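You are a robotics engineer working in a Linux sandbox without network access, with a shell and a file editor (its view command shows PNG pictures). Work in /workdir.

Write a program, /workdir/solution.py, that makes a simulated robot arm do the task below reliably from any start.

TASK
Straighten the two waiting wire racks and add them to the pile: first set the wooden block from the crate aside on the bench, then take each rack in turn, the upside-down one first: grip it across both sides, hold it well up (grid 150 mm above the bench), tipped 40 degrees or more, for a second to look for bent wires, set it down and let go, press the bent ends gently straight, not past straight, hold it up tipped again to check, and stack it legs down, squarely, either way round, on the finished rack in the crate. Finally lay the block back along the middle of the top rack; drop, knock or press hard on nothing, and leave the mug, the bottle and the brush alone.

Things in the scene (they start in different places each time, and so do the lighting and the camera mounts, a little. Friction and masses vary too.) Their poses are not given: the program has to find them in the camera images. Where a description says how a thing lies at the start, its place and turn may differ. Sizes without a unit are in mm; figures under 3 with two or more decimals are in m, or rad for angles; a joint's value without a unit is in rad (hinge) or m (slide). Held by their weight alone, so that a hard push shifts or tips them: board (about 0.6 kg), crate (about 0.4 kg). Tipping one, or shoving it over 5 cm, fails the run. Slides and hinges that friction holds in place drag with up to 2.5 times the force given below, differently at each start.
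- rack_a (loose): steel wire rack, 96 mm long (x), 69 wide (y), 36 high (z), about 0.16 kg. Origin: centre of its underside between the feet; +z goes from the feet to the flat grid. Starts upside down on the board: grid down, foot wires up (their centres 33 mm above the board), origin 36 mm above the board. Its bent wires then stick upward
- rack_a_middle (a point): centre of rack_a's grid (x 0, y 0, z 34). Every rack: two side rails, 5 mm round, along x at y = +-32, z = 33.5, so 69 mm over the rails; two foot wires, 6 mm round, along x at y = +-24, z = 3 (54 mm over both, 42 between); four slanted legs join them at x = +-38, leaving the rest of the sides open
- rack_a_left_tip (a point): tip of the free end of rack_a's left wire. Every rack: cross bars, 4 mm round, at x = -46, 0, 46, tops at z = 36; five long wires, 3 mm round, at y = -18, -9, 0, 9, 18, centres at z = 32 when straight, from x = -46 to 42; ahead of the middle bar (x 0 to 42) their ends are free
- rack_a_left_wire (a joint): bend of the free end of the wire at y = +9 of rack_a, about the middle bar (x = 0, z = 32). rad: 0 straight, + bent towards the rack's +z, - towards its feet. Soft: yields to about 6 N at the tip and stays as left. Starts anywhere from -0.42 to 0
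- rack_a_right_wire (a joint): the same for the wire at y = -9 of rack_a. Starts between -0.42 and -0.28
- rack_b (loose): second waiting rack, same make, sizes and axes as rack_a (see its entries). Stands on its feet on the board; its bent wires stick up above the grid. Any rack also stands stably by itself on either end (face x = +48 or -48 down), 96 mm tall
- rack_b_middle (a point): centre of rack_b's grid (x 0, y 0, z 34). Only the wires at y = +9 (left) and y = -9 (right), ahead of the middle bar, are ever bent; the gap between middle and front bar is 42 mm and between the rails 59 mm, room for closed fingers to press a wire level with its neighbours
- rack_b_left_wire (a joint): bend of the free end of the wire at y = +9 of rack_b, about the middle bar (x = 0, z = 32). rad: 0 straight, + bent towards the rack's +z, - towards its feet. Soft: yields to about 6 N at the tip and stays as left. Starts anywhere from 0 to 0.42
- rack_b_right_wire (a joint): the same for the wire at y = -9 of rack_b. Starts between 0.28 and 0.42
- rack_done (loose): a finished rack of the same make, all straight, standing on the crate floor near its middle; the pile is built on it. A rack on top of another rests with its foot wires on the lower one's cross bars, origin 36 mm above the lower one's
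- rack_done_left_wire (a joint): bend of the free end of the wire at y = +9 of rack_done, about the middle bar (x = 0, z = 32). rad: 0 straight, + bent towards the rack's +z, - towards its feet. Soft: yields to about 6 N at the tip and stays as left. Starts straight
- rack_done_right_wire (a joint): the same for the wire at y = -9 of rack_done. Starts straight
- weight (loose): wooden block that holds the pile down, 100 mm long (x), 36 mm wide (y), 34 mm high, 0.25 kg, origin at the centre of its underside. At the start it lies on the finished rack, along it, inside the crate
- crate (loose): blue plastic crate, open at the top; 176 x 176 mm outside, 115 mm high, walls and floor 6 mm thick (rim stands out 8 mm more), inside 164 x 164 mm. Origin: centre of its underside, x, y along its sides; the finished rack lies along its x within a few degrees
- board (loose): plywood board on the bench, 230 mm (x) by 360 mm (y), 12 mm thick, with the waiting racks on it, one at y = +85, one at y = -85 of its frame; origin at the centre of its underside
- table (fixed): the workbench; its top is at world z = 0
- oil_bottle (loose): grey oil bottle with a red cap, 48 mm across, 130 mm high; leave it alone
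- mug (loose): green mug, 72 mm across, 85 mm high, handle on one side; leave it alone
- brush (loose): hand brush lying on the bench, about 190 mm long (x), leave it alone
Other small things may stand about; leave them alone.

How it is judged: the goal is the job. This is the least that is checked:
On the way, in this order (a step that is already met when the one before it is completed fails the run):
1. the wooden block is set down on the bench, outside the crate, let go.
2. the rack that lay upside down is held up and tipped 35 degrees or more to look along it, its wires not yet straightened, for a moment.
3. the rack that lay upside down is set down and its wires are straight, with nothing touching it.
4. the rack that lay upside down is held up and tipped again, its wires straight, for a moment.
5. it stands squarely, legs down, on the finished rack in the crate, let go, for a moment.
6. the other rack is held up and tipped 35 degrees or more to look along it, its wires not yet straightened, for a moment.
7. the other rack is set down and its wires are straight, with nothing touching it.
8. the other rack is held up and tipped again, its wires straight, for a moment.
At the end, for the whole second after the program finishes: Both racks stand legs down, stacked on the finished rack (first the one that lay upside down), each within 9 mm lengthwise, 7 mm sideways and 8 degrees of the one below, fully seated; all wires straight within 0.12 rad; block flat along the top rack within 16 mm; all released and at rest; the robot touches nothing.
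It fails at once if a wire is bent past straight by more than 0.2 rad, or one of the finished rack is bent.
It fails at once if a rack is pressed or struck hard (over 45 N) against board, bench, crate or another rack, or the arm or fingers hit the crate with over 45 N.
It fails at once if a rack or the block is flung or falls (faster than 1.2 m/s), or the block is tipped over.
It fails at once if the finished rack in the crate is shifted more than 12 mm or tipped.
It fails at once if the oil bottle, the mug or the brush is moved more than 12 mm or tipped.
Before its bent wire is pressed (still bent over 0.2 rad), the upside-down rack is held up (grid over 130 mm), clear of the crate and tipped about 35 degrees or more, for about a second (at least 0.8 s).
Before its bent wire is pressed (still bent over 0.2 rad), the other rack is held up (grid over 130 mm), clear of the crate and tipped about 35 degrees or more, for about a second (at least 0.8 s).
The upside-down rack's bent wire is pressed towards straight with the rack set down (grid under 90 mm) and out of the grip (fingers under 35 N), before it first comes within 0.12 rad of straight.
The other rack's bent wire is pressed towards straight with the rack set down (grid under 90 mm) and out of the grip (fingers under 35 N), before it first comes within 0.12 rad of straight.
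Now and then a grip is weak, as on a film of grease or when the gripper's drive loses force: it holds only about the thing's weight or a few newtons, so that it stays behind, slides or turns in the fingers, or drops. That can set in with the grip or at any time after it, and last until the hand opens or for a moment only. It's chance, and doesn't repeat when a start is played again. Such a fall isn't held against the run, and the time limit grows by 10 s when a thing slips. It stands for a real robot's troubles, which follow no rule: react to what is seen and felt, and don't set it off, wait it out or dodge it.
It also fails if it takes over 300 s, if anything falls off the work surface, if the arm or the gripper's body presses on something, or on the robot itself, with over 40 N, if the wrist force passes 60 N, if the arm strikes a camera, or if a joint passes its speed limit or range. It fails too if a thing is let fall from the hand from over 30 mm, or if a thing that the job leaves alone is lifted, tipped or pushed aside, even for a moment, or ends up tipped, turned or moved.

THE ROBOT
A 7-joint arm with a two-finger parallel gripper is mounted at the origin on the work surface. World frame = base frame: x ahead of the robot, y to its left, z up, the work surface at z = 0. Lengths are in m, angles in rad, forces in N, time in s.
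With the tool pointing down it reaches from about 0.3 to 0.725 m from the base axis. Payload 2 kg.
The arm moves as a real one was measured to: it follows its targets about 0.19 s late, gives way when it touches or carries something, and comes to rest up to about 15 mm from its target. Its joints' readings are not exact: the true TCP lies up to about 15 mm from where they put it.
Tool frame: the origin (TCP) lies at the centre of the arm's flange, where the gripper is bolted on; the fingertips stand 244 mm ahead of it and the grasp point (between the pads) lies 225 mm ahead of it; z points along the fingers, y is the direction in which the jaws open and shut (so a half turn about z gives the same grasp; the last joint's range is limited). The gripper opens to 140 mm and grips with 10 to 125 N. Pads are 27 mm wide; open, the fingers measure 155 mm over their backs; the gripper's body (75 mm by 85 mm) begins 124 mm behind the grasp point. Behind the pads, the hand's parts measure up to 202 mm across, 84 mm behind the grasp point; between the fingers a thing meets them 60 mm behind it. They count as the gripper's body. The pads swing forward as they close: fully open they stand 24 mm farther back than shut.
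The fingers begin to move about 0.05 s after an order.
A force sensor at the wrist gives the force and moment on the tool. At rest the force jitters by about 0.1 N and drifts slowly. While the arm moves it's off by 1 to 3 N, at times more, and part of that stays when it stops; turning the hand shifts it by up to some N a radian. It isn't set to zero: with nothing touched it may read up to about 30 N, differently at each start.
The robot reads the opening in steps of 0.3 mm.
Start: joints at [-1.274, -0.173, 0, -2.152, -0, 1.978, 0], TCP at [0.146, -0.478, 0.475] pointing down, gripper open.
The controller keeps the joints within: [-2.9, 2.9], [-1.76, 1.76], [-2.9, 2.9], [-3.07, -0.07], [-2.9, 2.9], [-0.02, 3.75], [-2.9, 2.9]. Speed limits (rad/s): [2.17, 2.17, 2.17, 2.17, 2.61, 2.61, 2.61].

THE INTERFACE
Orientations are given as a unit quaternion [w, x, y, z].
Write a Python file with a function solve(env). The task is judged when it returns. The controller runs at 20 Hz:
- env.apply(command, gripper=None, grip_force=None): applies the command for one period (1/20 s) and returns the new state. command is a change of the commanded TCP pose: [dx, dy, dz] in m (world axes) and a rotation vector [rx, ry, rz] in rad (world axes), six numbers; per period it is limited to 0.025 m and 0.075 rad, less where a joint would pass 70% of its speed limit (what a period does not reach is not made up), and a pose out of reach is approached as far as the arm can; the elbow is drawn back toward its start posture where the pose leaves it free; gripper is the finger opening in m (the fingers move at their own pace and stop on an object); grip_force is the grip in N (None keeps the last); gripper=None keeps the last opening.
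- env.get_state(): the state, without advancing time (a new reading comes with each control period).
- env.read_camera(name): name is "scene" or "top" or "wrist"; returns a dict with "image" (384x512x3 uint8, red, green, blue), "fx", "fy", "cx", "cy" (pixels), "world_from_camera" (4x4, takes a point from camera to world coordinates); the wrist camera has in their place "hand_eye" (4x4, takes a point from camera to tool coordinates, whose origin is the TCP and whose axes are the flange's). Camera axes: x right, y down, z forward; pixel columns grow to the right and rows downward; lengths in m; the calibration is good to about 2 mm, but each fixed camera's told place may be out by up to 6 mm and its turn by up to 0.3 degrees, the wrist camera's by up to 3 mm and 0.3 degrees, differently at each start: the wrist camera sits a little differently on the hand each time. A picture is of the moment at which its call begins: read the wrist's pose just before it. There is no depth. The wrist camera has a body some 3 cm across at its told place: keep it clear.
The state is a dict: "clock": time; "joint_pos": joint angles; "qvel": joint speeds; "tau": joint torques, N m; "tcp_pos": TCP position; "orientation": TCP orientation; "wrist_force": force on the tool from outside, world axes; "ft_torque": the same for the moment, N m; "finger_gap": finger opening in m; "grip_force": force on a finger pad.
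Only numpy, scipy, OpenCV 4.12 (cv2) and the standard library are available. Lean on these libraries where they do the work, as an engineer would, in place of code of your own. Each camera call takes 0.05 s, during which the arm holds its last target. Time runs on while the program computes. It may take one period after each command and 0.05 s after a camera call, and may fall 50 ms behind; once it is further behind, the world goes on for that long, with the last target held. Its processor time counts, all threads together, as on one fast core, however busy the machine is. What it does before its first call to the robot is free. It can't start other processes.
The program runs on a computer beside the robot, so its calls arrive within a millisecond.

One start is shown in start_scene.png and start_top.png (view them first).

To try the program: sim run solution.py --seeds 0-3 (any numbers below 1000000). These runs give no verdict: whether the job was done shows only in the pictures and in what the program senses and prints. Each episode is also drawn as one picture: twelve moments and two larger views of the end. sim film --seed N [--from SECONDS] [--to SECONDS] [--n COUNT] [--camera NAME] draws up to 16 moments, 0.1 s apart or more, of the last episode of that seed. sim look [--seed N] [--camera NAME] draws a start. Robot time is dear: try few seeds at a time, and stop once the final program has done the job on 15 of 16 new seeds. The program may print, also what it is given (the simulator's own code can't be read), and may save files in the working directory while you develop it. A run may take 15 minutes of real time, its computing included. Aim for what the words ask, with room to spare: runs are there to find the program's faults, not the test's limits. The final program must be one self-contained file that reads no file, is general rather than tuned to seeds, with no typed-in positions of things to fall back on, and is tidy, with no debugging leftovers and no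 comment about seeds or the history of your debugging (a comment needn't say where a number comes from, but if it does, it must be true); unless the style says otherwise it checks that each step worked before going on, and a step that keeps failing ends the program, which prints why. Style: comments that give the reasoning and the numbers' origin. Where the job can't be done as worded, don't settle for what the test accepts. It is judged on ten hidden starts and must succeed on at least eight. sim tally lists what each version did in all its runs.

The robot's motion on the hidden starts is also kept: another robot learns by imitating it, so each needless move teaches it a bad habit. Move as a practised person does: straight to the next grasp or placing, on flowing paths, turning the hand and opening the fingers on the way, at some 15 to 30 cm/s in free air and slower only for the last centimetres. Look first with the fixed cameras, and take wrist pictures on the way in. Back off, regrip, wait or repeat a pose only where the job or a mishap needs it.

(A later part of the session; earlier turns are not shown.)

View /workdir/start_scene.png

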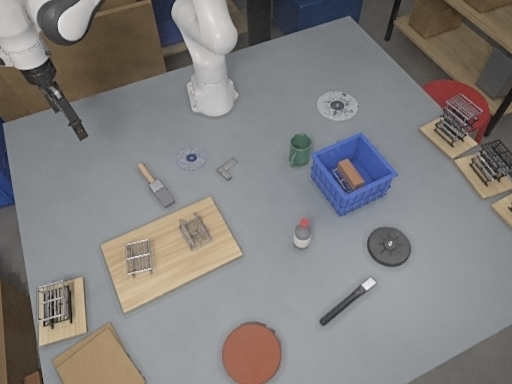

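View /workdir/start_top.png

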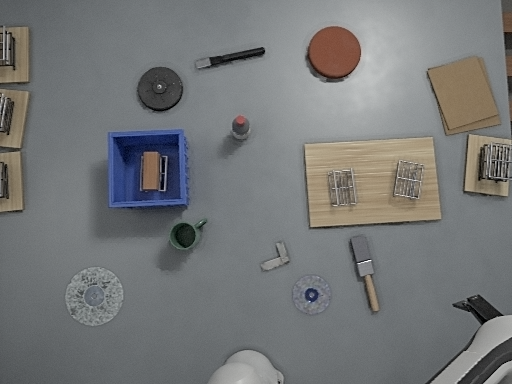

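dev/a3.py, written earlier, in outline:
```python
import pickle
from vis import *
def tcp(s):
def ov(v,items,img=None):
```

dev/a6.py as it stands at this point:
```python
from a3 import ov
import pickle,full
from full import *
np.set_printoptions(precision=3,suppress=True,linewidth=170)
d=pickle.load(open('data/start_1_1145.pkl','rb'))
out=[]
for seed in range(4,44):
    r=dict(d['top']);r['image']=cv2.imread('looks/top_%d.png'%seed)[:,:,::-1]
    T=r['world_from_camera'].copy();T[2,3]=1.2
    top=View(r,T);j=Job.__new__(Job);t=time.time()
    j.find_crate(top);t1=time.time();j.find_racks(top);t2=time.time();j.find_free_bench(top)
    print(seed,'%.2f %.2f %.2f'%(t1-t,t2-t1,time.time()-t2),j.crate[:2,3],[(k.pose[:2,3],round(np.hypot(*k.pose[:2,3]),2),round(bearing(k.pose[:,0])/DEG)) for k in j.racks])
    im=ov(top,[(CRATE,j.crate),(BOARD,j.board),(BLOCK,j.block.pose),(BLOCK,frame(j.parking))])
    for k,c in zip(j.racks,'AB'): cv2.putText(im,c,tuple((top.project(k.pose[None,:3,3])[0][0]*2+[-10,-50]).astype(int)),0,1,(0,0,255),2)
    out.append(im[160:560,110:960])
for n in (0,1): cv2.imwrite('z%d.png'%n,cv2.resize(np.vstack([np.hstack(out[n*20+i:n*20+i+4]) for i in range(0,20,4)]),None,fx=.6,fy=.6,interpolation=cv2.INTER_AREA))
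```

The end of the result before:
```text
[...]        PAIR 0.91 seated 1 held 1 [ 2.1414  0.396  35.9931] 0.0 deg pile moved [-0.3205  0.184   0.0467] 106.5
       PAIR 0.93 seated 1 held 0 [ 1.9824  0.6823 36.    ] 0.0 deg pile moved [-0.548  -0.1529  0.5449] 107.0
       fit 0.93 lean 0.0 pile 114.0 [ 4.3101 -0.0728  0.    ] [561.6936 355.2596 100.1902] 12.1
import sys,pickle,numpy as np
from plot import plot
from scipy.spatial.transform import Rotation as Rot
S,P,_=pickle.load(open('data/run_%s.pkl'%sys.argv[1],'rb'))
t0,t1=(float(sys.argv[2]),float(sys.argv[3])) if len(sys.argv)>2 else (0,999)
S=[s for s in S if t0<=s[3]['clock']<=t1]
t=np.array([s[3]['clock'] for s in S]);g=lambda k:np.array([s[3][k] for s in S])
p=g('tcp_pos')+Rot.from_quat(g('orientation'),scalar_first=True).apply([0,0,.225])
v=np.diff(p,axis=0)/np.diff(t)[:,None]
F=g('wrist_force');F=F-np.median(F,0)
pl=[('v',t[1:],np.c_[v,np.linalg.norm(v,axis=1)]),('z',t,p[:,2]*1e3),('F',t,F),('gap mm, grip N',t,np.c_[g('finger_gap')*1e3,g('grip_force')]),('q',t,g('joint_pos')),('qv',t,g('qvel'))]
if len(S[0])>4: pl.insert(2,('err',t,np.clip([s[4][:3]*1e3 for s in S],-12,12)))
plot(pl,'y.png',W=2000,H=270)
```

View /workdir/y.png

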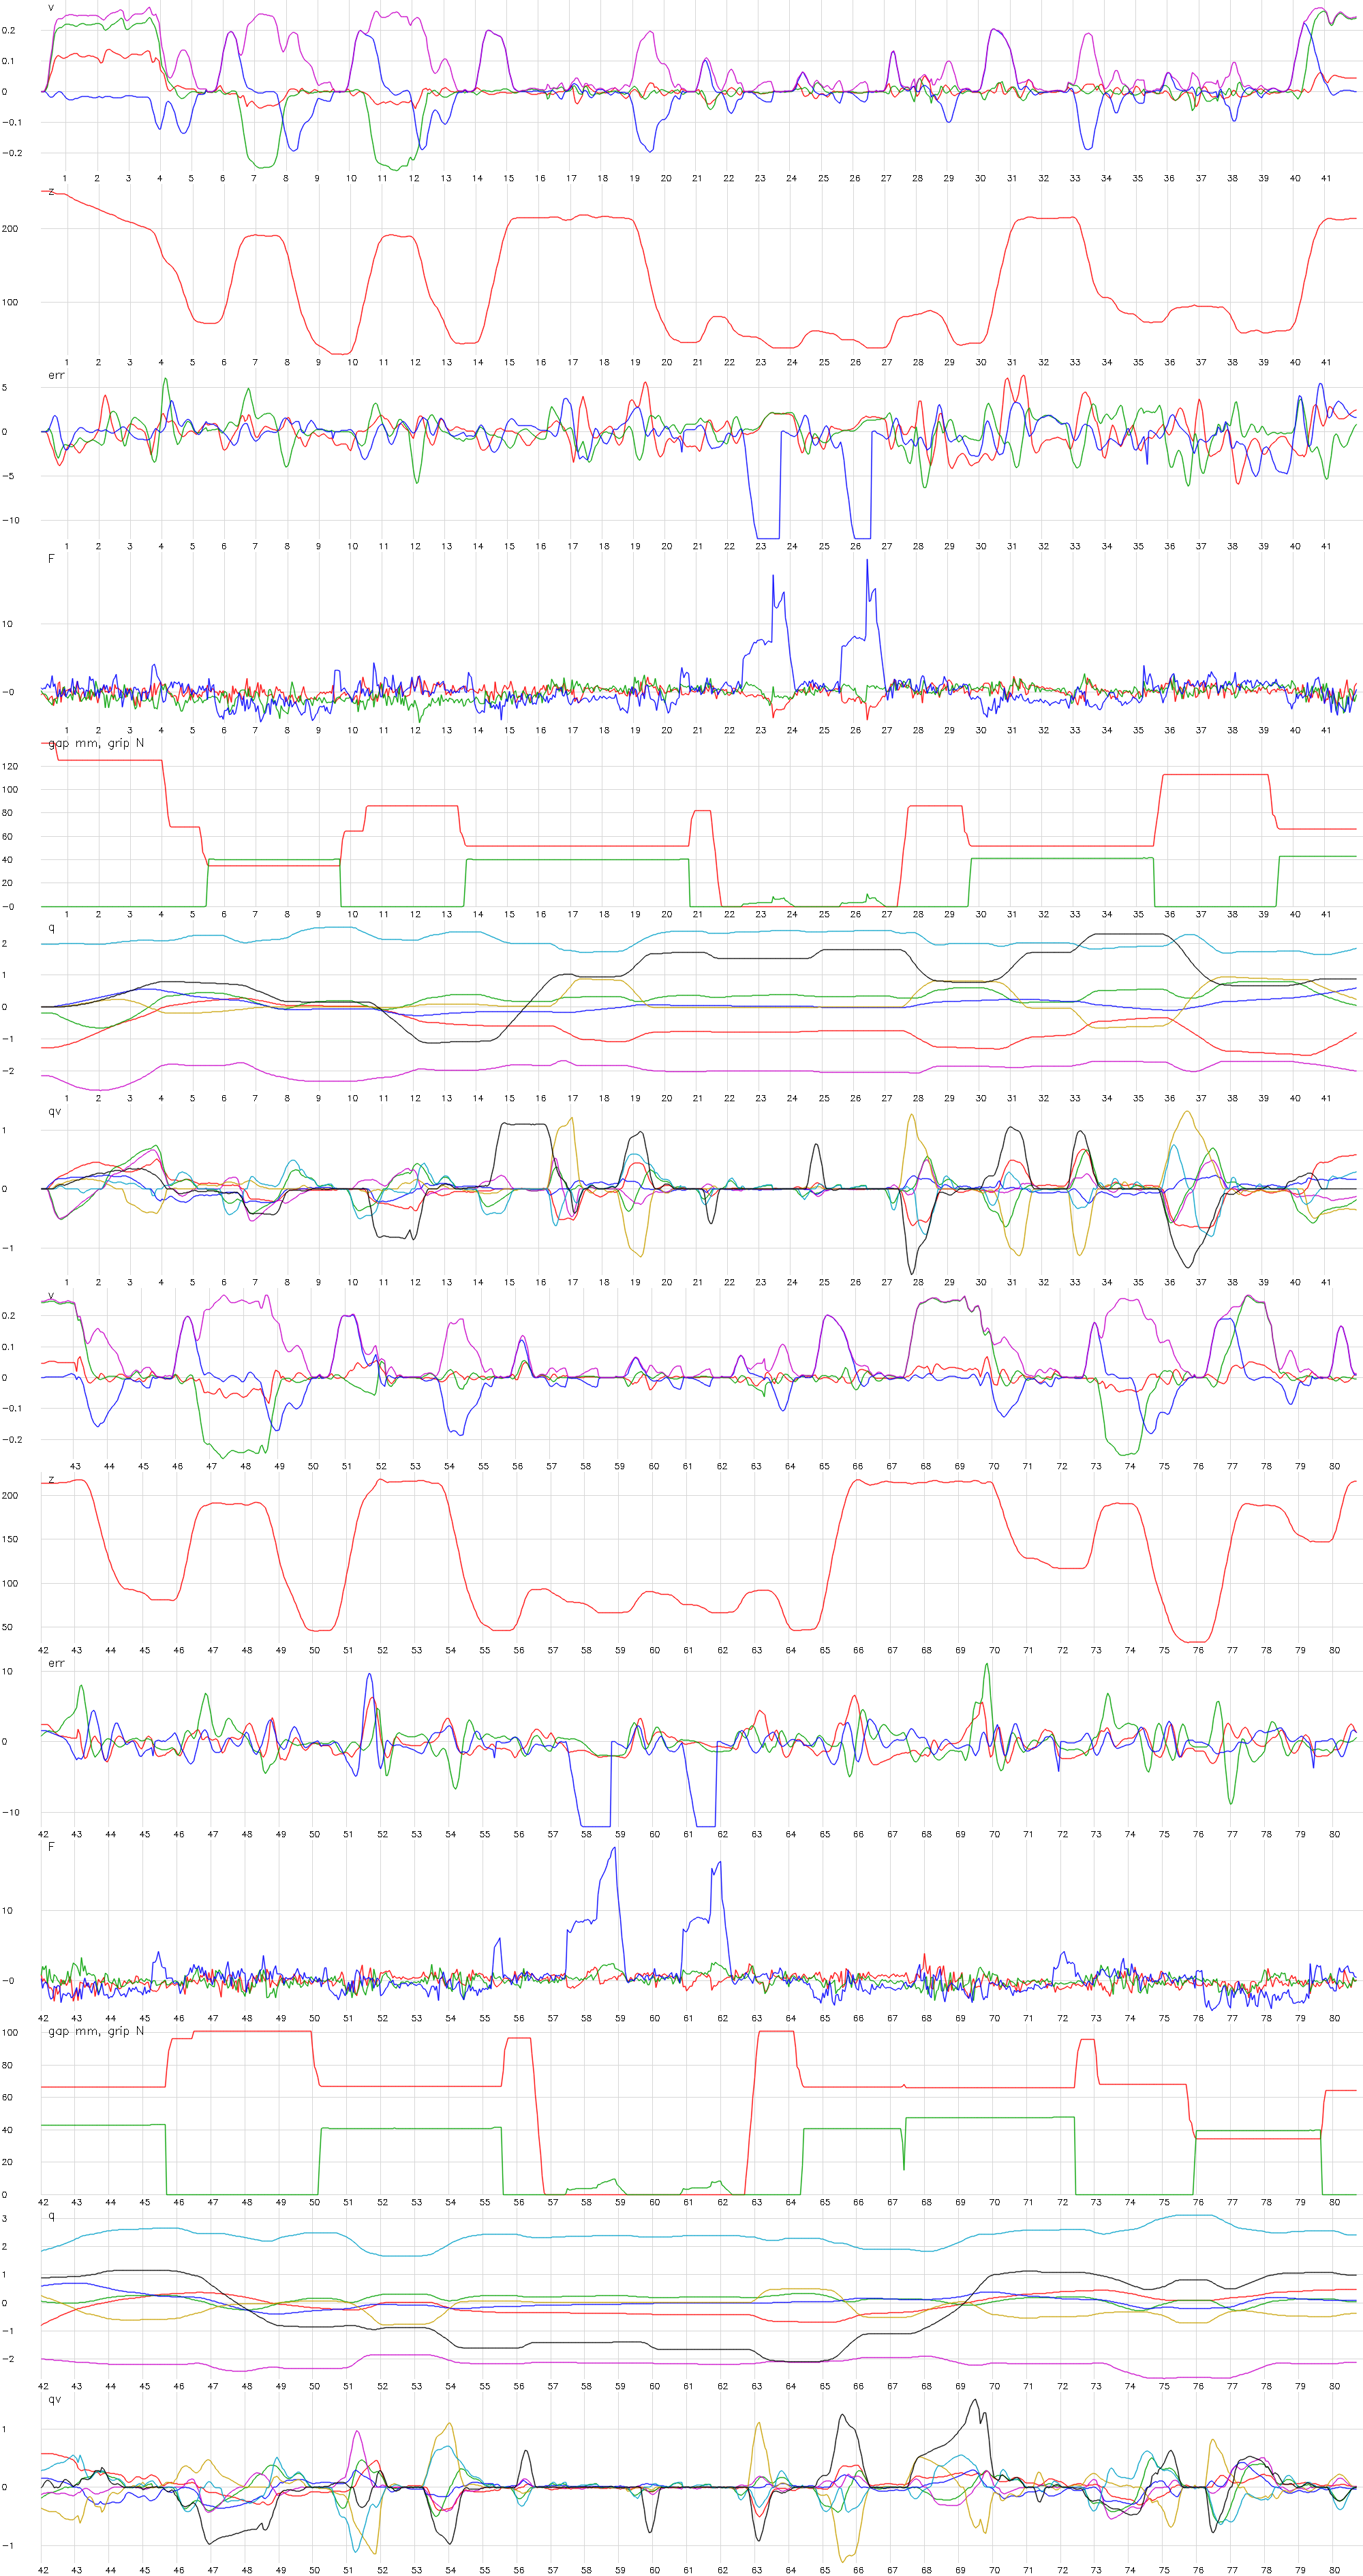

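```bash
cd /workdir && cat dev/a6.py | head -8; cat > dev/b7.py <<'E'
import pickle
from a3 import ov
from full import *
S,P,N=pickle.load(open('data/run_s10a.pkl','rb')); r=[r for n,s,r in P if n=='top'][0]
out=[]
for seed in range(4,44):
    im=cv2.imread('looks/top_%d.png'%seed)[:,:,::-1]
    if im.shape[1]!=512: im=cv2.resize(im,(512,384),interpolation=cv2.INTER_AREA)
    top=View(dict(r,image=im),np.array(r['world_from_camera']))
    crate=find_patch(top,top.blue,CRATE,RIM/2,np.arange(-45,45,10)*DEG); b=find_block(top,crate)
    board=find_patch(top,top.wood,BOARD,BOARD_TOP,np.arange(-90,90,12)*DEG); racks=find_racks(top,board); bo=find_bottle(top); pk=find_parking(top,crate,board)
    o=ov(top,[(CRATE,crate),(BOARD,board),(RACK,racks[0].pose),(BLOCK,racks[1].pose),(BLOCK,b.pose),(BLOCK,frame(pk+0.017*UP,bearing(b.pose[:,0])))])
    for p in bo: cv2.circle(o,tuple((top.project(p[None])[0][0]*2).astype(int).tolist()),22,(0,255,255),3)
    out.append(cv2.resize(o[60:700],(400,250),interpolation=cv2.INTER_AREA))
cv2.imwrite('z.png',np.vstack([np.hstack(out[i:i+5]) for i in range(0,40,5)]))
E
python3 dev/b7.py; sed -n '/^class Job/,$p' dev/job.py | grep -v '#DBG'
```

View /workdir/z.png

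```text
from a3 import ov
import pickle,full
from full import *
np.set_printoptions(precision=3,suppress=True,linewidth=170)
d=pickle.load(open('data/start_1_1145.pkl','rb'))
out=[]
for seed in range(4,44):
    r=dict(d['top']);r['image']=cv2.imread('looks/top_%d.png'%seed)[:,:,::-1]
class Job:
    def __init__(self, env):
        self.env = env
        self.arm = Arm(env)
        self.mount_error = np.eye(4)
        self.board_top = BOARD_TOP      # as the joint readings have it, once seen from the wrist
        self.layers = [np.eye(4)]       # the pile's racks, in the frame of its top one

    # ------------------------------------------------------------------ looking

    def survey(self):
        """Look with the fixed camera; the hand leaves for the block as soon as that is found."""
        arm = self.arm
        wrist, gap = self.env.read_camera("wrist"), arm.gap
        shot = self.env.read_camera("top")
        arm.read()
        top = View(shot, np.array(shot["world_from_camera"]), arm.pace)
        self.crate = find_patch(top, top.blue, CRATE, RIM / 2, np.arange(-45, 45, 10) * DEG)
        self.block = find_block(top, self.crate)
        place, axis = self.block.pose[:3, 3], self.block.pose[:3, 0]
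        self.pile = resting(FEET, place, CRATE_FLOOR, bearing(axis))
        arm.move(np.array([*place[:2], CRUISE, heading_along(axis, bearing(place)), 0.0]))
        self.calibrate_wrist(wrist, gap)
        self.board = find_patch(top, top.wood, BOARD, BOARD_TOP, np.arange(-90, 90, 12) * DEG)
        self.racks = find_racks(top, self.board)
        self.bottles = find_bottle(top)
        self.parking = find_parking(top, self.crate, self.board)

    def calibrate_wrist(self, shot, gap):
        """Find how the camera sits from where it sees the dark, open fingertips."""
        view = View(shot, np.array(shot["hand_eye"]), self.arm.pace)
        tips = view.render(Shape(solids=pads(gap, 12)), np.eye(4), view.whole) > 0.3
        view.valid *= cv2.dilate(tips.astype(np.uint8), disc(25))
        bench = blur(cv2.morphologyEx(blur(view.grey, 2), cv2.MORPH_CLOSE, np.ones((71, 71))), 3)
        dark = blur(1 - ramp(blur(view.grey, 0.7) / bench, 0.68, 0.88), 1.1)
        score, seen = view.refine(dark, Shape(solids=[p - (0, 0, GRASP) for p in pads(gap, 60)]),
                                  frame((0, 0, GRASP)), (0.004, 0.004, 0.004, 0, 0, 0))
        if score > 0.85:
            # Measured: this fit puts the fingertips 2.5 mm nearer than where they touch things.
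            self.mount_error = frame((0, 0, GRASP - 0.0025) - seen[:3, 3])

    def look(self):
        arm = self.arm
        arm.read()
        flange, gap = arm.flange, arm.gap
        shot = self.env.read_camera("wrist")
        arm.read()
        view = View(shot, flange @ self.mount_error @ np.array(shot["hand_eye"]), arm.pace, flange)
        view.hide(hand_shape(gap), flange)
        return view

    def pile_shape(self):
        return Shape(np.vstack([RACK.wires_at(layer) for layer in self.layers]))

    def top_of_pile(self, thing):
        """Where the centre of a thing is when it lies on the pile."""
        return self.pile[:3, 3] + (Rack.half_height + thing.half_height) * UP

    def hide_near_walls(self, view):
        """Leave out the crate's walls that stand between the camera and the pile."""
        for quarter in range(4):
            side = self.crate @ frame(yaw=quarter * np.pi / 2)
            if apply(inverse(side), view.pose[:3, 3])[0] > 0.08:
                view.hide(WALL, side, 15)

    def fit(self, view, evidence, shape, guess, reach, spread=RESTING):
        """Find a resting thing near a guess; gives (score, pose)."""
        turns = (0, -4, 4, -8, 8) if spread[5] > 0.05 else (0,)
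        guesses = [turned(guess, Rotation.from_euler("z", a, degrees=True)) for a in turns]
        guess = view.search(evidence, shape, guesses, reach)[0][1]
        score, pose = view.refine(evidence, shape, guess, spread)
        return score, pose

    @staticmethod
    def level(view, pose):
        """A slight lean is the error of the joint readings: take it out about the fingers."""
        lean, fingers = levelling(pose), apply(view.flange, GRASP * UP)
        if lean.magnitude() > 4.5 * DEG:
            return pose
        view.pose = turned(view.pose, lean, fingers)
        return turned(pose, lean, fingers)

    def locate(self, view, thing, reach=0.025):
        piled = thing is not self.block and self.in_crate(thing.pose[:3, 3])
        if piled:
            self.hide_near_walls(view)
            view.expect(self.pile_shape(), self.pile)
        score, pose = self.fit(view, thing.evidence(view), thing.shape, thing.pose, reach, thing.spread)
        if piled:
            view.expect()
            score, pose, _ = view.refine_pair(pose, CLOSE, self.pile_shape(), self.pile, CLOSE)
        # Grey wires show poorly against the grey bench; a poor match will do where it is expected.
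        expected = np.linalg.norm(pose[:3, 3] - thing.pose[:3, 3]) < 0.004
        if score < thing.least_score - 0.2 * expected:
            raise Mishap("it is not where it should be")
        thing.pose = self.level(view, pose)
        upright = view.flange[2, 2] < -0.98
        if upright and thing is not self.block and thing.rest in (FEET, BACK) and self.on_board(thing):
            self.board_top = thing.pose[2, 3] - thing.half_height

    def locate_pile(self, view, cover, reach, spread=RESTING):
        """Find the pile, around the thing that lies or is held above it."""
        view.hide(cover.shape, cover.pose, 5)
        self.hide_near_walls(view)
        score, pose = self.fit(view, view.steel, self.pile_shape(), self.pile, reach, spread)
        if score > 0.8:
            self.move_pile(self.level(view, pose))
        return score > 0.8

    def move_pile(self, pose):
        """The pile seems to move as the error of the joint readings changes; so does the crate."""
        self.crate[:3, 3] += pose[:3, 3] - self.pile[:3, 3]
        self.pile = pose

    def see_on_pile(self, rack, seated):
        """Measure a rack and the pile below it in one picture; gives its pose on the pile."""
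        view = self.look()
        self.hide_near_walls(view)
        if rack.in_hand is not None:
            rack.pose = view.flange @ rack.in_hand
        pile = self.pile.copy()
        if seated:
            pile = turned(pile, levelling(rack.pose).inv(), rack.pose[:3, 3])
            pile[:3, 3] += pile[:3, 2] * ((inverse(pile) @ rack.pose)[2, 3] - 2 * rack.half_height)
        score, pose, pile = view.refine_pair(rack.pose, CLOSE, self.pile_shape(), pile,
                                             SEATED if seated else CLOSE)
        offset = inverse(pile) @ pose
        if score < 0.75:
            raise Mishap("it does not sit level over the pile")
        rack.pose = pose
        if rack.in_hand is not None:
            rack.in_hand = inverse(view.flange) @ pose
        self.move_pile(turned(pile, levelling(pile), apply(view.flange, GRASP * UP)))
        return offset

    def see_held(self, thing):
        """Measure how the thing sits in the fingers; gives the view and whether it has slipped."""
        view = self.look()
        world, view.pose = view.pose, inverse(view.flange) @ view.pose
        evidence, before = thing.evidence(view), thing.in_hand

        def slipped(pose):
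            change = difference(pose, before)
            return np.linalg.norm(change[:3]) > 0.009 or np.linalg.norm(change[3:]) > 12 * DEG

        score, pose = unmoved = view.refine(evidence, thing.shape, before, thing.play)
        if score < thing.sure_score - 0.1 or self.arm.slack or slipped(pose):
            # It can only have turned about the line between the pads, and slid.
            guesses = [turned(before, Rotation.from_euler("y", a, degrees=True), GRASP * UP)
                       for a in range(-96, 97, 8)]
            score, pose = max([view.refine(evidence, thing.shape, guess, LOOSE)
                               for _, guess in view.search(evidence, thing.shape, guesses, 0.02)[:3]]
                              + [unmoved], key=lambda fit: fit[0])
        # Against a cluttered background a small change is more likely the fit's error.
        clearly_better = max(view.match(evidence, thing.shape, before) + 0.2,
                             thing.least_score + (0 if self.arm.slack else 0.15))
        if score > thing.sure_score or (slipped(pose) and score > clearly_better):
            thing.in_hand = pose
        view.pose = world
        thing.pose = view.flange @ thing.in_hand
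        return view, slipped(thing.in_hand)

    def in_crate(self, place):
        return inside(self.crate, place, 0.1, 0.1)

    def on_board(self, rack):
        return (inside(self.board, rack.pose[:3, 3], 0.085, 0.15)
                and levelling(rack.pose).magnitude() < 2 * DEG)

    # ----------------------------------------------------------------- handling

    def clear_height(self):
        """The grasp height above which the hand may move off sideways."""
        if self.in_crate(self.arm.point):
            return RIM + 0.04
        return max(self.arm.point[2] + 0.04, 0.09)

    def easy_heading(self, axis, place):
        """The heading along an axis that needs least turning, within 125 degrees of outwards."""
        outwards = bearing(place)
        return heading_along(axis, outwards + np.clip(self.arm.goal[3] - outwards, -35 * DEG, 35 * DEG))

    def approach(self, thing, hover, opening):
        """Take the open hand to `hover`, and find the thing just before it gets there."""
        arm = self.arm
        if self.in_crate(hover):
            # From above the rim, a finger would hide the thing unless the hand is wide open.
            hover, opening = at_height(hover, max(hover[2], RIM + 0.04)), 0.125
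        if distance(arm.planned(), hover) > 0.1:
            arm.set_off(hover, max(CRUISE, hover[2]), min(self.clear_height(), RIM + 0.04))
            arm.opening = opening
            arm.run_near(hover, 0.11)
            arm.move(hover, LIFT)
            if thing is not self.block and not thing.seen:
                self.first_look(thing)
        else:
            arm.opening = opening
            arm.move(hover, APPROACH)
        arm.run(lead=0.4)
        arm.wait(0.5, lambda: abs(arm.gap - opening) < 0.002)
        view = self.look()
        self.locate(view, thing)
        return view

    def first_look(self, rack):
        """The slanting view on the way in shows best how a rack lies and what is bent."""
        view = self.look()
        (score, pose), (other, _) = (self.fit(view, view.steel, RACK, rack.pose @ frame(roll=roll), 0.025)
                                     for roll in (0, np.pi))
        if other > max(score + 0.05, 0.75) and not any(r.seen for r in self.racks):
            self.racks = [Rack(r.pose @ frame(roll=np.pi)) for r in reversed(self.racks)]
            raise Reconsider
        rack.seen = True
        if score > 0.75:
            rack.pose = self.level(view, pose)
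            rack.see_wires(view)

    def meets_crate(self, hand, opening):
        """Whether the open hand, coming straight down to there, would meet a wall."""
        points = apply(inverse(self.crate) @ flange_frame(hand), hand_shape(opening).points)
        out = np.abs(points[points[:, 2] < RIM, :2]).max(1)
        return bool(np.any(out > 0.086 if self.in_crate(hand) else out < 0.092))

    def pick(self, thing, grip, heading, tilt, hover=0.05, spare=0.032):
        arm, before = self.arm, thing.pose
        point, width = grip

        def grasp():
            return np.array([*apply(thing.pose, point), heading + difference(thing.pose, before)[5], tilt])

        opening = min(width + spare, 0.14)
        if thing.fallen and self.meets_crate(grasp(), opening):
            opening = width + 0.016
            if self.meets_crate(grasp(), opening):
                raise GiveUp(f"the {thing.name} has fallen too near a wall of the crate to be gripped")
        view = self.approach(thing, raised(grasp(), hover), opening)
        arm.opening = opening
        if thing is self.block and not thing.parked and self.in_crate(arm.goal):
            # The rack under the block gives its height.
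            (pixel,), _ = view.project(thing.pose[None, :3, 3])
            self.move_pile(resting(FEET, thing.pose[:, 3], CRATE_FLOOR, bearing(thing.pose[:, 0])))
            if self.locate_pile(view, thing, 0.006):
                thing.pose[:3, 3] = view.on_level(pixel, self.top_of_pile(thing)[2])
        arm.move(grasp(), APPROACH)
        if thing is not self.block and not thing.checked and thing.rest in (FEET, BACK):
            thing.see_wires(view)
        arm.run(lead=0.05)
        arm.wait(1.5, lambda: np.linalg.norm(arm.goal[:3] - arm.point) < 0.003)
        arm.grip(width, thing.weight)
        thing.in_hand = inverse(arm.flange) @ thing.pose
        thing.in_hand[1, 3] = 0     # the pads centre it
        thing.fallen = False

    def pick_from_above(self, thing):
        """Grip a thing with the hand upright, whichever way it rests."""
        pose, rest = thing.pose, rest_of(thing.pose)
        if thing is self.block:
            grip = BLOCK_GRIP
        elif rest == END:
            grip = (0.025 * np.sign(pose[2, 0]), 0, 0.012), RAIL_GRIP[1]
        else:
            grip = {FEET: RAIL_GRIP, BACK: FOOT_GRIP, SIDE: END_GRIP}[rest]
        across = pose[:3, 0] if grip is END_GRIP else pose[:3, 1]
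        self.pick(thing, grip, self.easy_heading(np.cross(across, UP), pose[:, 3]), 0.0)

    def lower(self, goal, margin=0.008):
        if not self.arm.touch_down(goal, margin):
            self.arm.servo[:] = 1
            raise Mishap("nothing was felt underneath")

    def let_go(self, thing):
        arm = self.arm
        pose = arm.flange @ thing.in_hand
        thing.pose, thing.in_hand = turned(pose, levelling(pose)), None
        arm.release(min(arm.gap + 0.03, 0.14))

    def work_spot(self, rack):
        """Where on the board, clear of the other rack and the bottle, the hand tilts best."""
        spots = apply(self.board, [(x, y, 0) for x in np.linspace(-0.04, 0.04, 9)
                                   for y in np.linspace(-0.1, 0.1, 21)])
        cost = (3 * np.maximum(np.abs(np.linalg.norm(spots, axis=1) - 0.58) - 0.02, 0)
                + distance(spots, rack.pose[:3, 3]))
        for other in self.racks:
            if other is not rack and not other.stacked:
                cost += 20 * np.maximum(0.15 - distance(spots, other.pose[:3, 3]), 0)
        for bottle in self.bottles:
            cost += 10 * np.maximum(0.18 - distance(spots, bottle), 0)
        return spots[np.argmin(cost)]

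    def hold_tipped(self, rack, spot, heading, tilt):
        """Lift the rack over `spot`, tip it, and look at its wires for a second."""
        arm = self.arm
        arm.set_off(np.array([*spot[:2], FLY, heading, arm.goal[4]]), FLY, self.clear_height())
        # Tilting along the radius would take the wrist out of reach, so most of the turn is first.
< truncated lines 303-395 >
...ght())
        arm.run_near(goal(), 0.06)
        arm.move(raised(goal(), 0.04), LIFT)
        arm.run(lead=0.45)
        self.see_held(block)
        self.lower(goal(), 0.015)       # the arm's height error here is not yet known
        self.let_go(block)
        block.parked = True

    def inspect(self, rack):
        """The first look for bent wires. The rack goes back lying sideways, ready for tilting."""
        self.pick_from_above(rack)
        spot = self.work_spot(rack)
        heading = bearing(spot) + (SIDEWAYS if rack.rest == BACK else OTHER_SIDEWAYS)
        self.hold_tipped(rack, spot, heading, -TIP)
        rack.inspected = True
        self.put_on_board(rack, spot, heading, 0.0)

    def straighten(self, rack):
        arm = self.arm
        # Heights of the shut fingertips above the rack's centre: level with the wires, and
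        # clear of the foot wires or of a fully bent wire.
        level, clear = (-0.0125, 0.026) if rack.rest == BACK else (0.0155, 0.040)
        reach = fingertip(0) - GRASP
        heading = self.easy_heading(rack.pose[:, 0], rack.pose[:, 3])
        hover = np.array([*rack.pose[:2, 3], rack.pose[2, 3] + clear + reach, heading, 0.0])
        if arm.goal[2] < hover[2] and np.abs(hover - arm.goal)[3:].max() < 0.2:
            arm.move(at_height(arm.goal, hover[2]), APPROACH)
            view = self.look()
            self.locate(view, rack, 0.012)
        else:
            view = self.approach(rack, raised(hover, 0.01), 0.1)
        rack.see_wires(view)
        end, bends = rack.wires()
        heading = heading_along(rack.pose[:, 0], heading)

        def press(end, wire, height):
            # Shut, the fingertips are 27 x 15 mm, and the wires' neighbours 15 mm apart. Turned
            # a little, they bear on the bent wire near its tip and on the straight middle wire
            # further back, and can never pass between two wires. x = 24 is between the cross bars.
            side = 1 - 2 * wire
            spot = rack.pose @ frame(yaw=end * np.pi) @ frame((0.024, side * 0.0056, 0), side * 8 * DEG)
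            goal = np.array([*spot[:2, 3], rack.pose[2, 3] + level + reach,
                             heading_along(spot[:, 0], heading), 0.0])
            arm.move(at_height(goal, max(arm.goal[2], goal[2] + height)), APPROACH)
            if arm.gap > 0.01:
                arm.run(lambda: arm.point[2] > hover[2] - 0.006)
                arm.opening, arm.squeeze = 0.0, 25.0
                arm.wait(1, lambda: arm.gap < 0.02)
            arm.run(lead=0.2)
            gave, above = arm.press(goal, min(height, 0.019))
            arm.move(raised(goal, 0.022), APPROACH)
            if abs(above) > 0.004:
                raise Mishap(f"the fingers stopped {above / MM:.0f} mm from the level of the wires")
            return gave

        def look_again():
            arm.run(lambda: arm.planned()[2] > arm.goal[2] - 0.016)
            self.locate(self.look(), rack, 0.008)

        rack.forget_wires()
        # The wire at y = -9 starts at least 10 mm up: if nothing gives, it is the wrong end.
        if rack.untouched and press(end, 1, 0.022) < 0.005:
            end, bends = 1 - end, np.ones(2)
            arm.move(at_height(arm.goal, hover[2]), APPROACH)
            look_again()
            press(end, 1, clear - level)
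        for wire in (0,) if rack.untouched else (1, 0):
            rack.untouched, rack.free_end = False, end
            if bends[wire] > 0.04:
                if arm.gap < 0.01:
                    look_again()
                press(end, wire, 0.022)
        rack.pressed = True
        if rack.rest == BACK:
            arm.move(at_height(arm.goal, hover[2]), APPROACH)
        arm.run(lambda: arm.point[2] > arm.goal[2] - 0.010)

    def turn_plan(self, rack):
        """Grip, heading and tilts for the next quarter turn of a rack.

        The hand comes in tilted back, from the side that is to end on top, and swings forward.
        """
        pose, sideways = rack.pose, bearing(rack.pose[:, 3]) + SIDEWAYS
        if rack.rest in (FEET, BACK):
            (_, _, z), width = RAIL_GRIP if rack.rest == FEET else FOOT_GRIP
            heading = heading_along(pose[:, 0], sideways)
            # Gripped 12 mm towards the hand, both wires' tips show beside the knuckles.
            x = 0.012 * np.cos(heading - bearing(pose[:, 0]))
            return ((x, 0, z), width), heading, -TIP, np.pi / 2 - TIP
        to_back = rack.rest == END and not rack.pressed and rack.press_rest == BACK
        grip = END_GRIP if rack.rest == SIDE else FOOT_GRIP if to_back else RAIL_GRIP
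        heading = sideways + wrap(bearing(-pose[:, 2] if to_back else pose[:, 2]) - sideways)
        return grip, heading, LEAN - np.pi / 2 + (14 * DEG if rack.rest == SIDE else 0), LEAN

    def ready_to_turn(self, rack):
        place = rack.pose[:3, 3]
        return (abs(self.turn_plan(rack)[1] - bearing(place) - SIDEWAYS) < 18 * DEG
                and distance(place, self.work_spot(rack)) < 0.04)

    def bring_to_work_spot(self, rack):
        """After a fall: move the rack back to the board, turned so that it can be worked on."""
        self.pick_from_above(rack)
        spot = self.work_spot(rack)
        heading = self.arm.goal[3] + bearing(spot) + SIDEWAYS - self.turn_plan(rack)[1]
        self.put_on_board(rack, spot, bearing(spot) + wrap(heading - bearing(spot)), 0.0, 0.015)

    def pick_for_turn(self, rack):
        grip, heading, tilt, final_tilt = self.turn_plan(rack)
        arm = self.arm
        if rack.rest == END:
            # The hand swings over the standing rack with its fingers wide on either side.
            arm.move(at_height(arm.goal, max(arm.goal[2], rack.pose[2, 3] + 0.03)), APPROACH)
            self.pick(rack, grip, heading, tilt, 0.03, 0.044)
        else:
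            self.pick(rack, grip, heading, tilt, 0.042)
        return arm.goal[3], final_tilt

    def quarter_turn(self, rack):
        on_back, spot = rack.rest == BACK, rack.pose[:3, 3]
        heading, tilt = self.pick_for_turn(rack)
        if on_back and rack.pressed and not rack.checked:
            self.check_wires(rack, spot, heading, 0.0)      # half way round it is tipped by TIP
            if not rack.pressed:
                tilt = -TIP
        self.put_on_board(rack, spot, heading, tilt)

    def stack(self, rack):
        arm, place = self.arm, rack.pose[:3, 3]
        if rack.rest == END:
            self.pick_for_turn(rack)
        else:
            self.pick(rack, RAIL_GRIP, self.easy_heading(rack.pose[:, 0], place), LEAN, 0.045)
        if not rack.checked:
            spot = self.work_spot(rack)
            side = SIDEWAYS if arm.goal[3] < bearing(place) else OTHER_SIDEWAYS
            self.check_wires(rack, spot, bearing(spot) + side, LEAN - TIP)
            if not rack.pressed:
                return self.put_on_board(rack, spot, arm.goal[3], LEAN)
        self.put_on_pile(rack)
        self.check_stacked(rack)

    def check_stacked(self, rack):
        """Look, on the way up, at how the rack stands on the one below."""
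        self.arm.move(at_height(self.arm.goal, CRUISE), LIFT)
        offset = self.see_on_pile(rack, seated=True)
        if not squarely(offset):
            return self.note(rack, "it does not stand squarely on the pile")
        self.layers = [np.eye(4)] + [inverse(offset) @ layer for layer in self.layers]
        self.pile, rack.stacked = self.pile @ offset, True

    def replace_block(self):
        arm, block = self.arm, self.block
        if block.in_hand is None:
            self.pick(block, BLOCK_GRIP, self.easy_heading(block.pose[:, 0], block.pose[:, 3]), LEAN)
        self.put_on_pile(block)
        arm.move(raised(arm.goal, 0.07), LIFT)
        arm.run(lead=0.3)
        view = self.look()
        self.locate(view, block, 0.015)
        if not self.locate_pile(view, block, 0.005, SEATED):
            raise GiveUp("the pile has given way under the block")
        offset = inverse(self.pile) @ block.pose
        if np.hypot(*offset[:2, 3]) > 0.013 or abs(wrap(bearing(offset[:, 0]), np.pi)) > 10 * DEG:
            raise Mishap("it does not lie along the middle of the pile")
        arm.run()
        block.stacked = True

    def next_step(self, rack):
        """Whatever a rack needs next, from how it rests and what has been done to it."""
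        if rack.pressed and rack.rest == FEET:
            self.stack(rack)
        elif not rack.inspected and rack.rest == rack.press_rest:
            self.inspect(rack)
        elif not self.on_board(rack):
            self.bring_to_work_spot(rack)
        elif not rack.pressed and rack.rest == rack.press_rest:
            self.straighten(rack)
        elif not self.ready_to_turn(rack):
            self.bring_to_work_spot(rack)
        elif rack.pressed and rack.rest == END:
            self.stack(rack)
        else:
            self.quarter_turn(rack)

    # ------------------------------------------------------------------ mishaps

    def note(self, thing, reason):
        print(f"{self.arm.clock:.1f} s, {thing.name}: {reason}")
        self.mishaps[thing.name] += 1
        if self.mishaps[thing.name] > 6:
            raise GiveUp(f"the {thing.name} keeps going wrong; last, {reason}")

    def put_back(self, thing):
        """Undo a lift that has hardly begun, and open the hand for a fresh grip."""
        arm = self.arm
        arm.brake(0.15)
        # It may have slid all the way, so the hand feels its way down, no lower than it was.
        arm.touch_down(arm.gripped_at, max(arm.goal[2] - arm.gripped_at[2], 0.003), 0.0)
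        thing.in_hand = None
        arm.release(min(arm.gap + 0.03, 0.14))

    def recover(self, thing):
        """Put down what is still in the hand, or else find the thing again."""
        arm = self.arm
        arm.brake()
        if not arm.servo[2]:
            arm.move(at_height(arm.goal, arm.point[2] + 0.02), APPROACH)
            arm.run()
            arm.force_zero, arm.servo[:] = arm.force.copy(), 1
        if thing.in_hand is not None:
            arm.held_width = None
            arm.wait(0.4, lambda: arm.gap < arm.opening + 0.004)
            if arm.gap > arm.opening + 0.004:
                arm.held_width = arm.gap
                self.see_held(thing)
                if thing is not self.block:
                    # A fresh grip is the cure for a weak one.
                    spot = self.work_spot(thing)
                    side = SIDEWAYS if arm.goal[3] < bearing(arm.point) else OTHER_SIDEWAYS
                    self.put_on_board(thing, spot, bearing(spot) + side, 0.0, 0.02)
                elif thing.parked:
                    self.park_block()
                return
            thing.pose[:3, 3], thing.in_hand, arm.load = arm.point, None, 0.0
        self.find_again(thing)

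    def find_again(self, thing):
        """Look down where the thing was lost, then around there."""
        arm, lost = self.arm, thing.pose[:3, 3].copy()
        heading = bearing(lost) + np.clip(arm.goal[3] - bearing(lost), -100 * DEG, 100 * DEG)
        for shift in ((0, 0), (0.1, 0), (-0.1, 0)):
            place = apply(frame(lost, heading), (*shift, 0))
            arm.set_off(np.array([*place[:2], 0, heading, 0]), 0.17, min(self.clear_height(), 0.15))
            arm.opening = 0.12
            arm.run()
            view = self.look()
            score, pose = self.find_anywhere(view, thing, place)
            if score > thing.least_score + 0.1:
                thing.pose, thing.fallen = self.level(view, pose), True
                if thing is not self.block:
                    thing.seen, thing.free_end = True, None
                    thing.forget_wires()
                return
        raise GiveUp(f"the {thing.name} cannot be found lying free")

    def find_anywhere(self, view, thing, near):
        """Try every way of resting, at the places near `near` that look most like the thing."""
        evidence, fits = thing.evidence(view), []
        if thing is not self.block:
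            for other in self.racks:
                if other is not thing and not other.stacked:
                    view.hide(RACK, other.pose, 15)
            view.hide(BLOCK, self.block.pose, 15)
            if self.in_crate(near):
                view.expect(self.pile_shape(), self.pile)
        (pixel,), ((depth,),) = view.project(near[None] * (1, 1, 0))
        about = cv2.circle(np.zeros_like(evidence), np.rint(pixel).astype(int).tolist(),
                           int(0.15 * view.focal[0] / depth), 1.0, cv2.FILLED)
        likely = blur(np.maximum(evidence - cv2.dilate(view.known, disc(3)), 0) * view.valid * about, 22)
        for _ in range(2):
            pixel = cv2.minMaxLoc(likely)[3]
            cv2.circle(likely, pixel, 60, 0, cv2.FILLED)
            place = view.on_level(np.array(pixel), 0.04)
            floors = [self.board_top - (0 if inside(self.board, place, 0.115, 0.18) else BOARD_TOP)]
            if self.in_crate(place):
                top = self.pile[2, 3] + Rack.half_height
                floors = [top, top - 0.036 * len(self.layers)]
            for floor, rest in product(floors, (FEET,) if thing is self.block else RESTS):
                yaws = np.arange(0, 180 if rest in (FEET, BACK) else 360, 8) * DEG
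                at = view.on_level(np.array(pixel), floor + RESTS[rest][2])
                guess = view.search(evidence, thing.shape,
                                    [resting(rest, at, floor, yaw) for yaw in yaws], 0.035)[0][1]
                fits.append(self.fit(view, evidence, thing.shape, guess, 0.01,
                                     LEVEL if thing is self.block else LOOSE))
            if max(score for score, _ in fits) > 0.8:
                break
        return max(fits, key=lambda fit: fit[0])

    # --------------------------------------------------------------------- whole

    def run(self):
        self.survey()
        self.mishaps, mishap = Counter(), None
        while not self.block.stacked:
            if not mishap:
                waiting = [rack for rack in self.racks if not rack.stacked]
                thing = waiting[0] if waiting and self.block.parked else self.block
            try:
                if isinstance(mishap, WeakGrip):
                    self.put_back(thing)
                elif mishap:
                    self.recover(thing)
                elif thing is not self.block:
                    self.next_step(thing)
                elif waiting:
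                    self.park_block()
                else:
                    self.replace_block()
                mishap = None
            except Reconsider:
                mishap = None
            except Mishap as latest:
                mishap = latest
                self.note(thing, mishap)


def solve(env):
    try:
        Job(env).run()
        print("Done.")
    except GiveUp as reason:
        print("Stopped:", reason)
```

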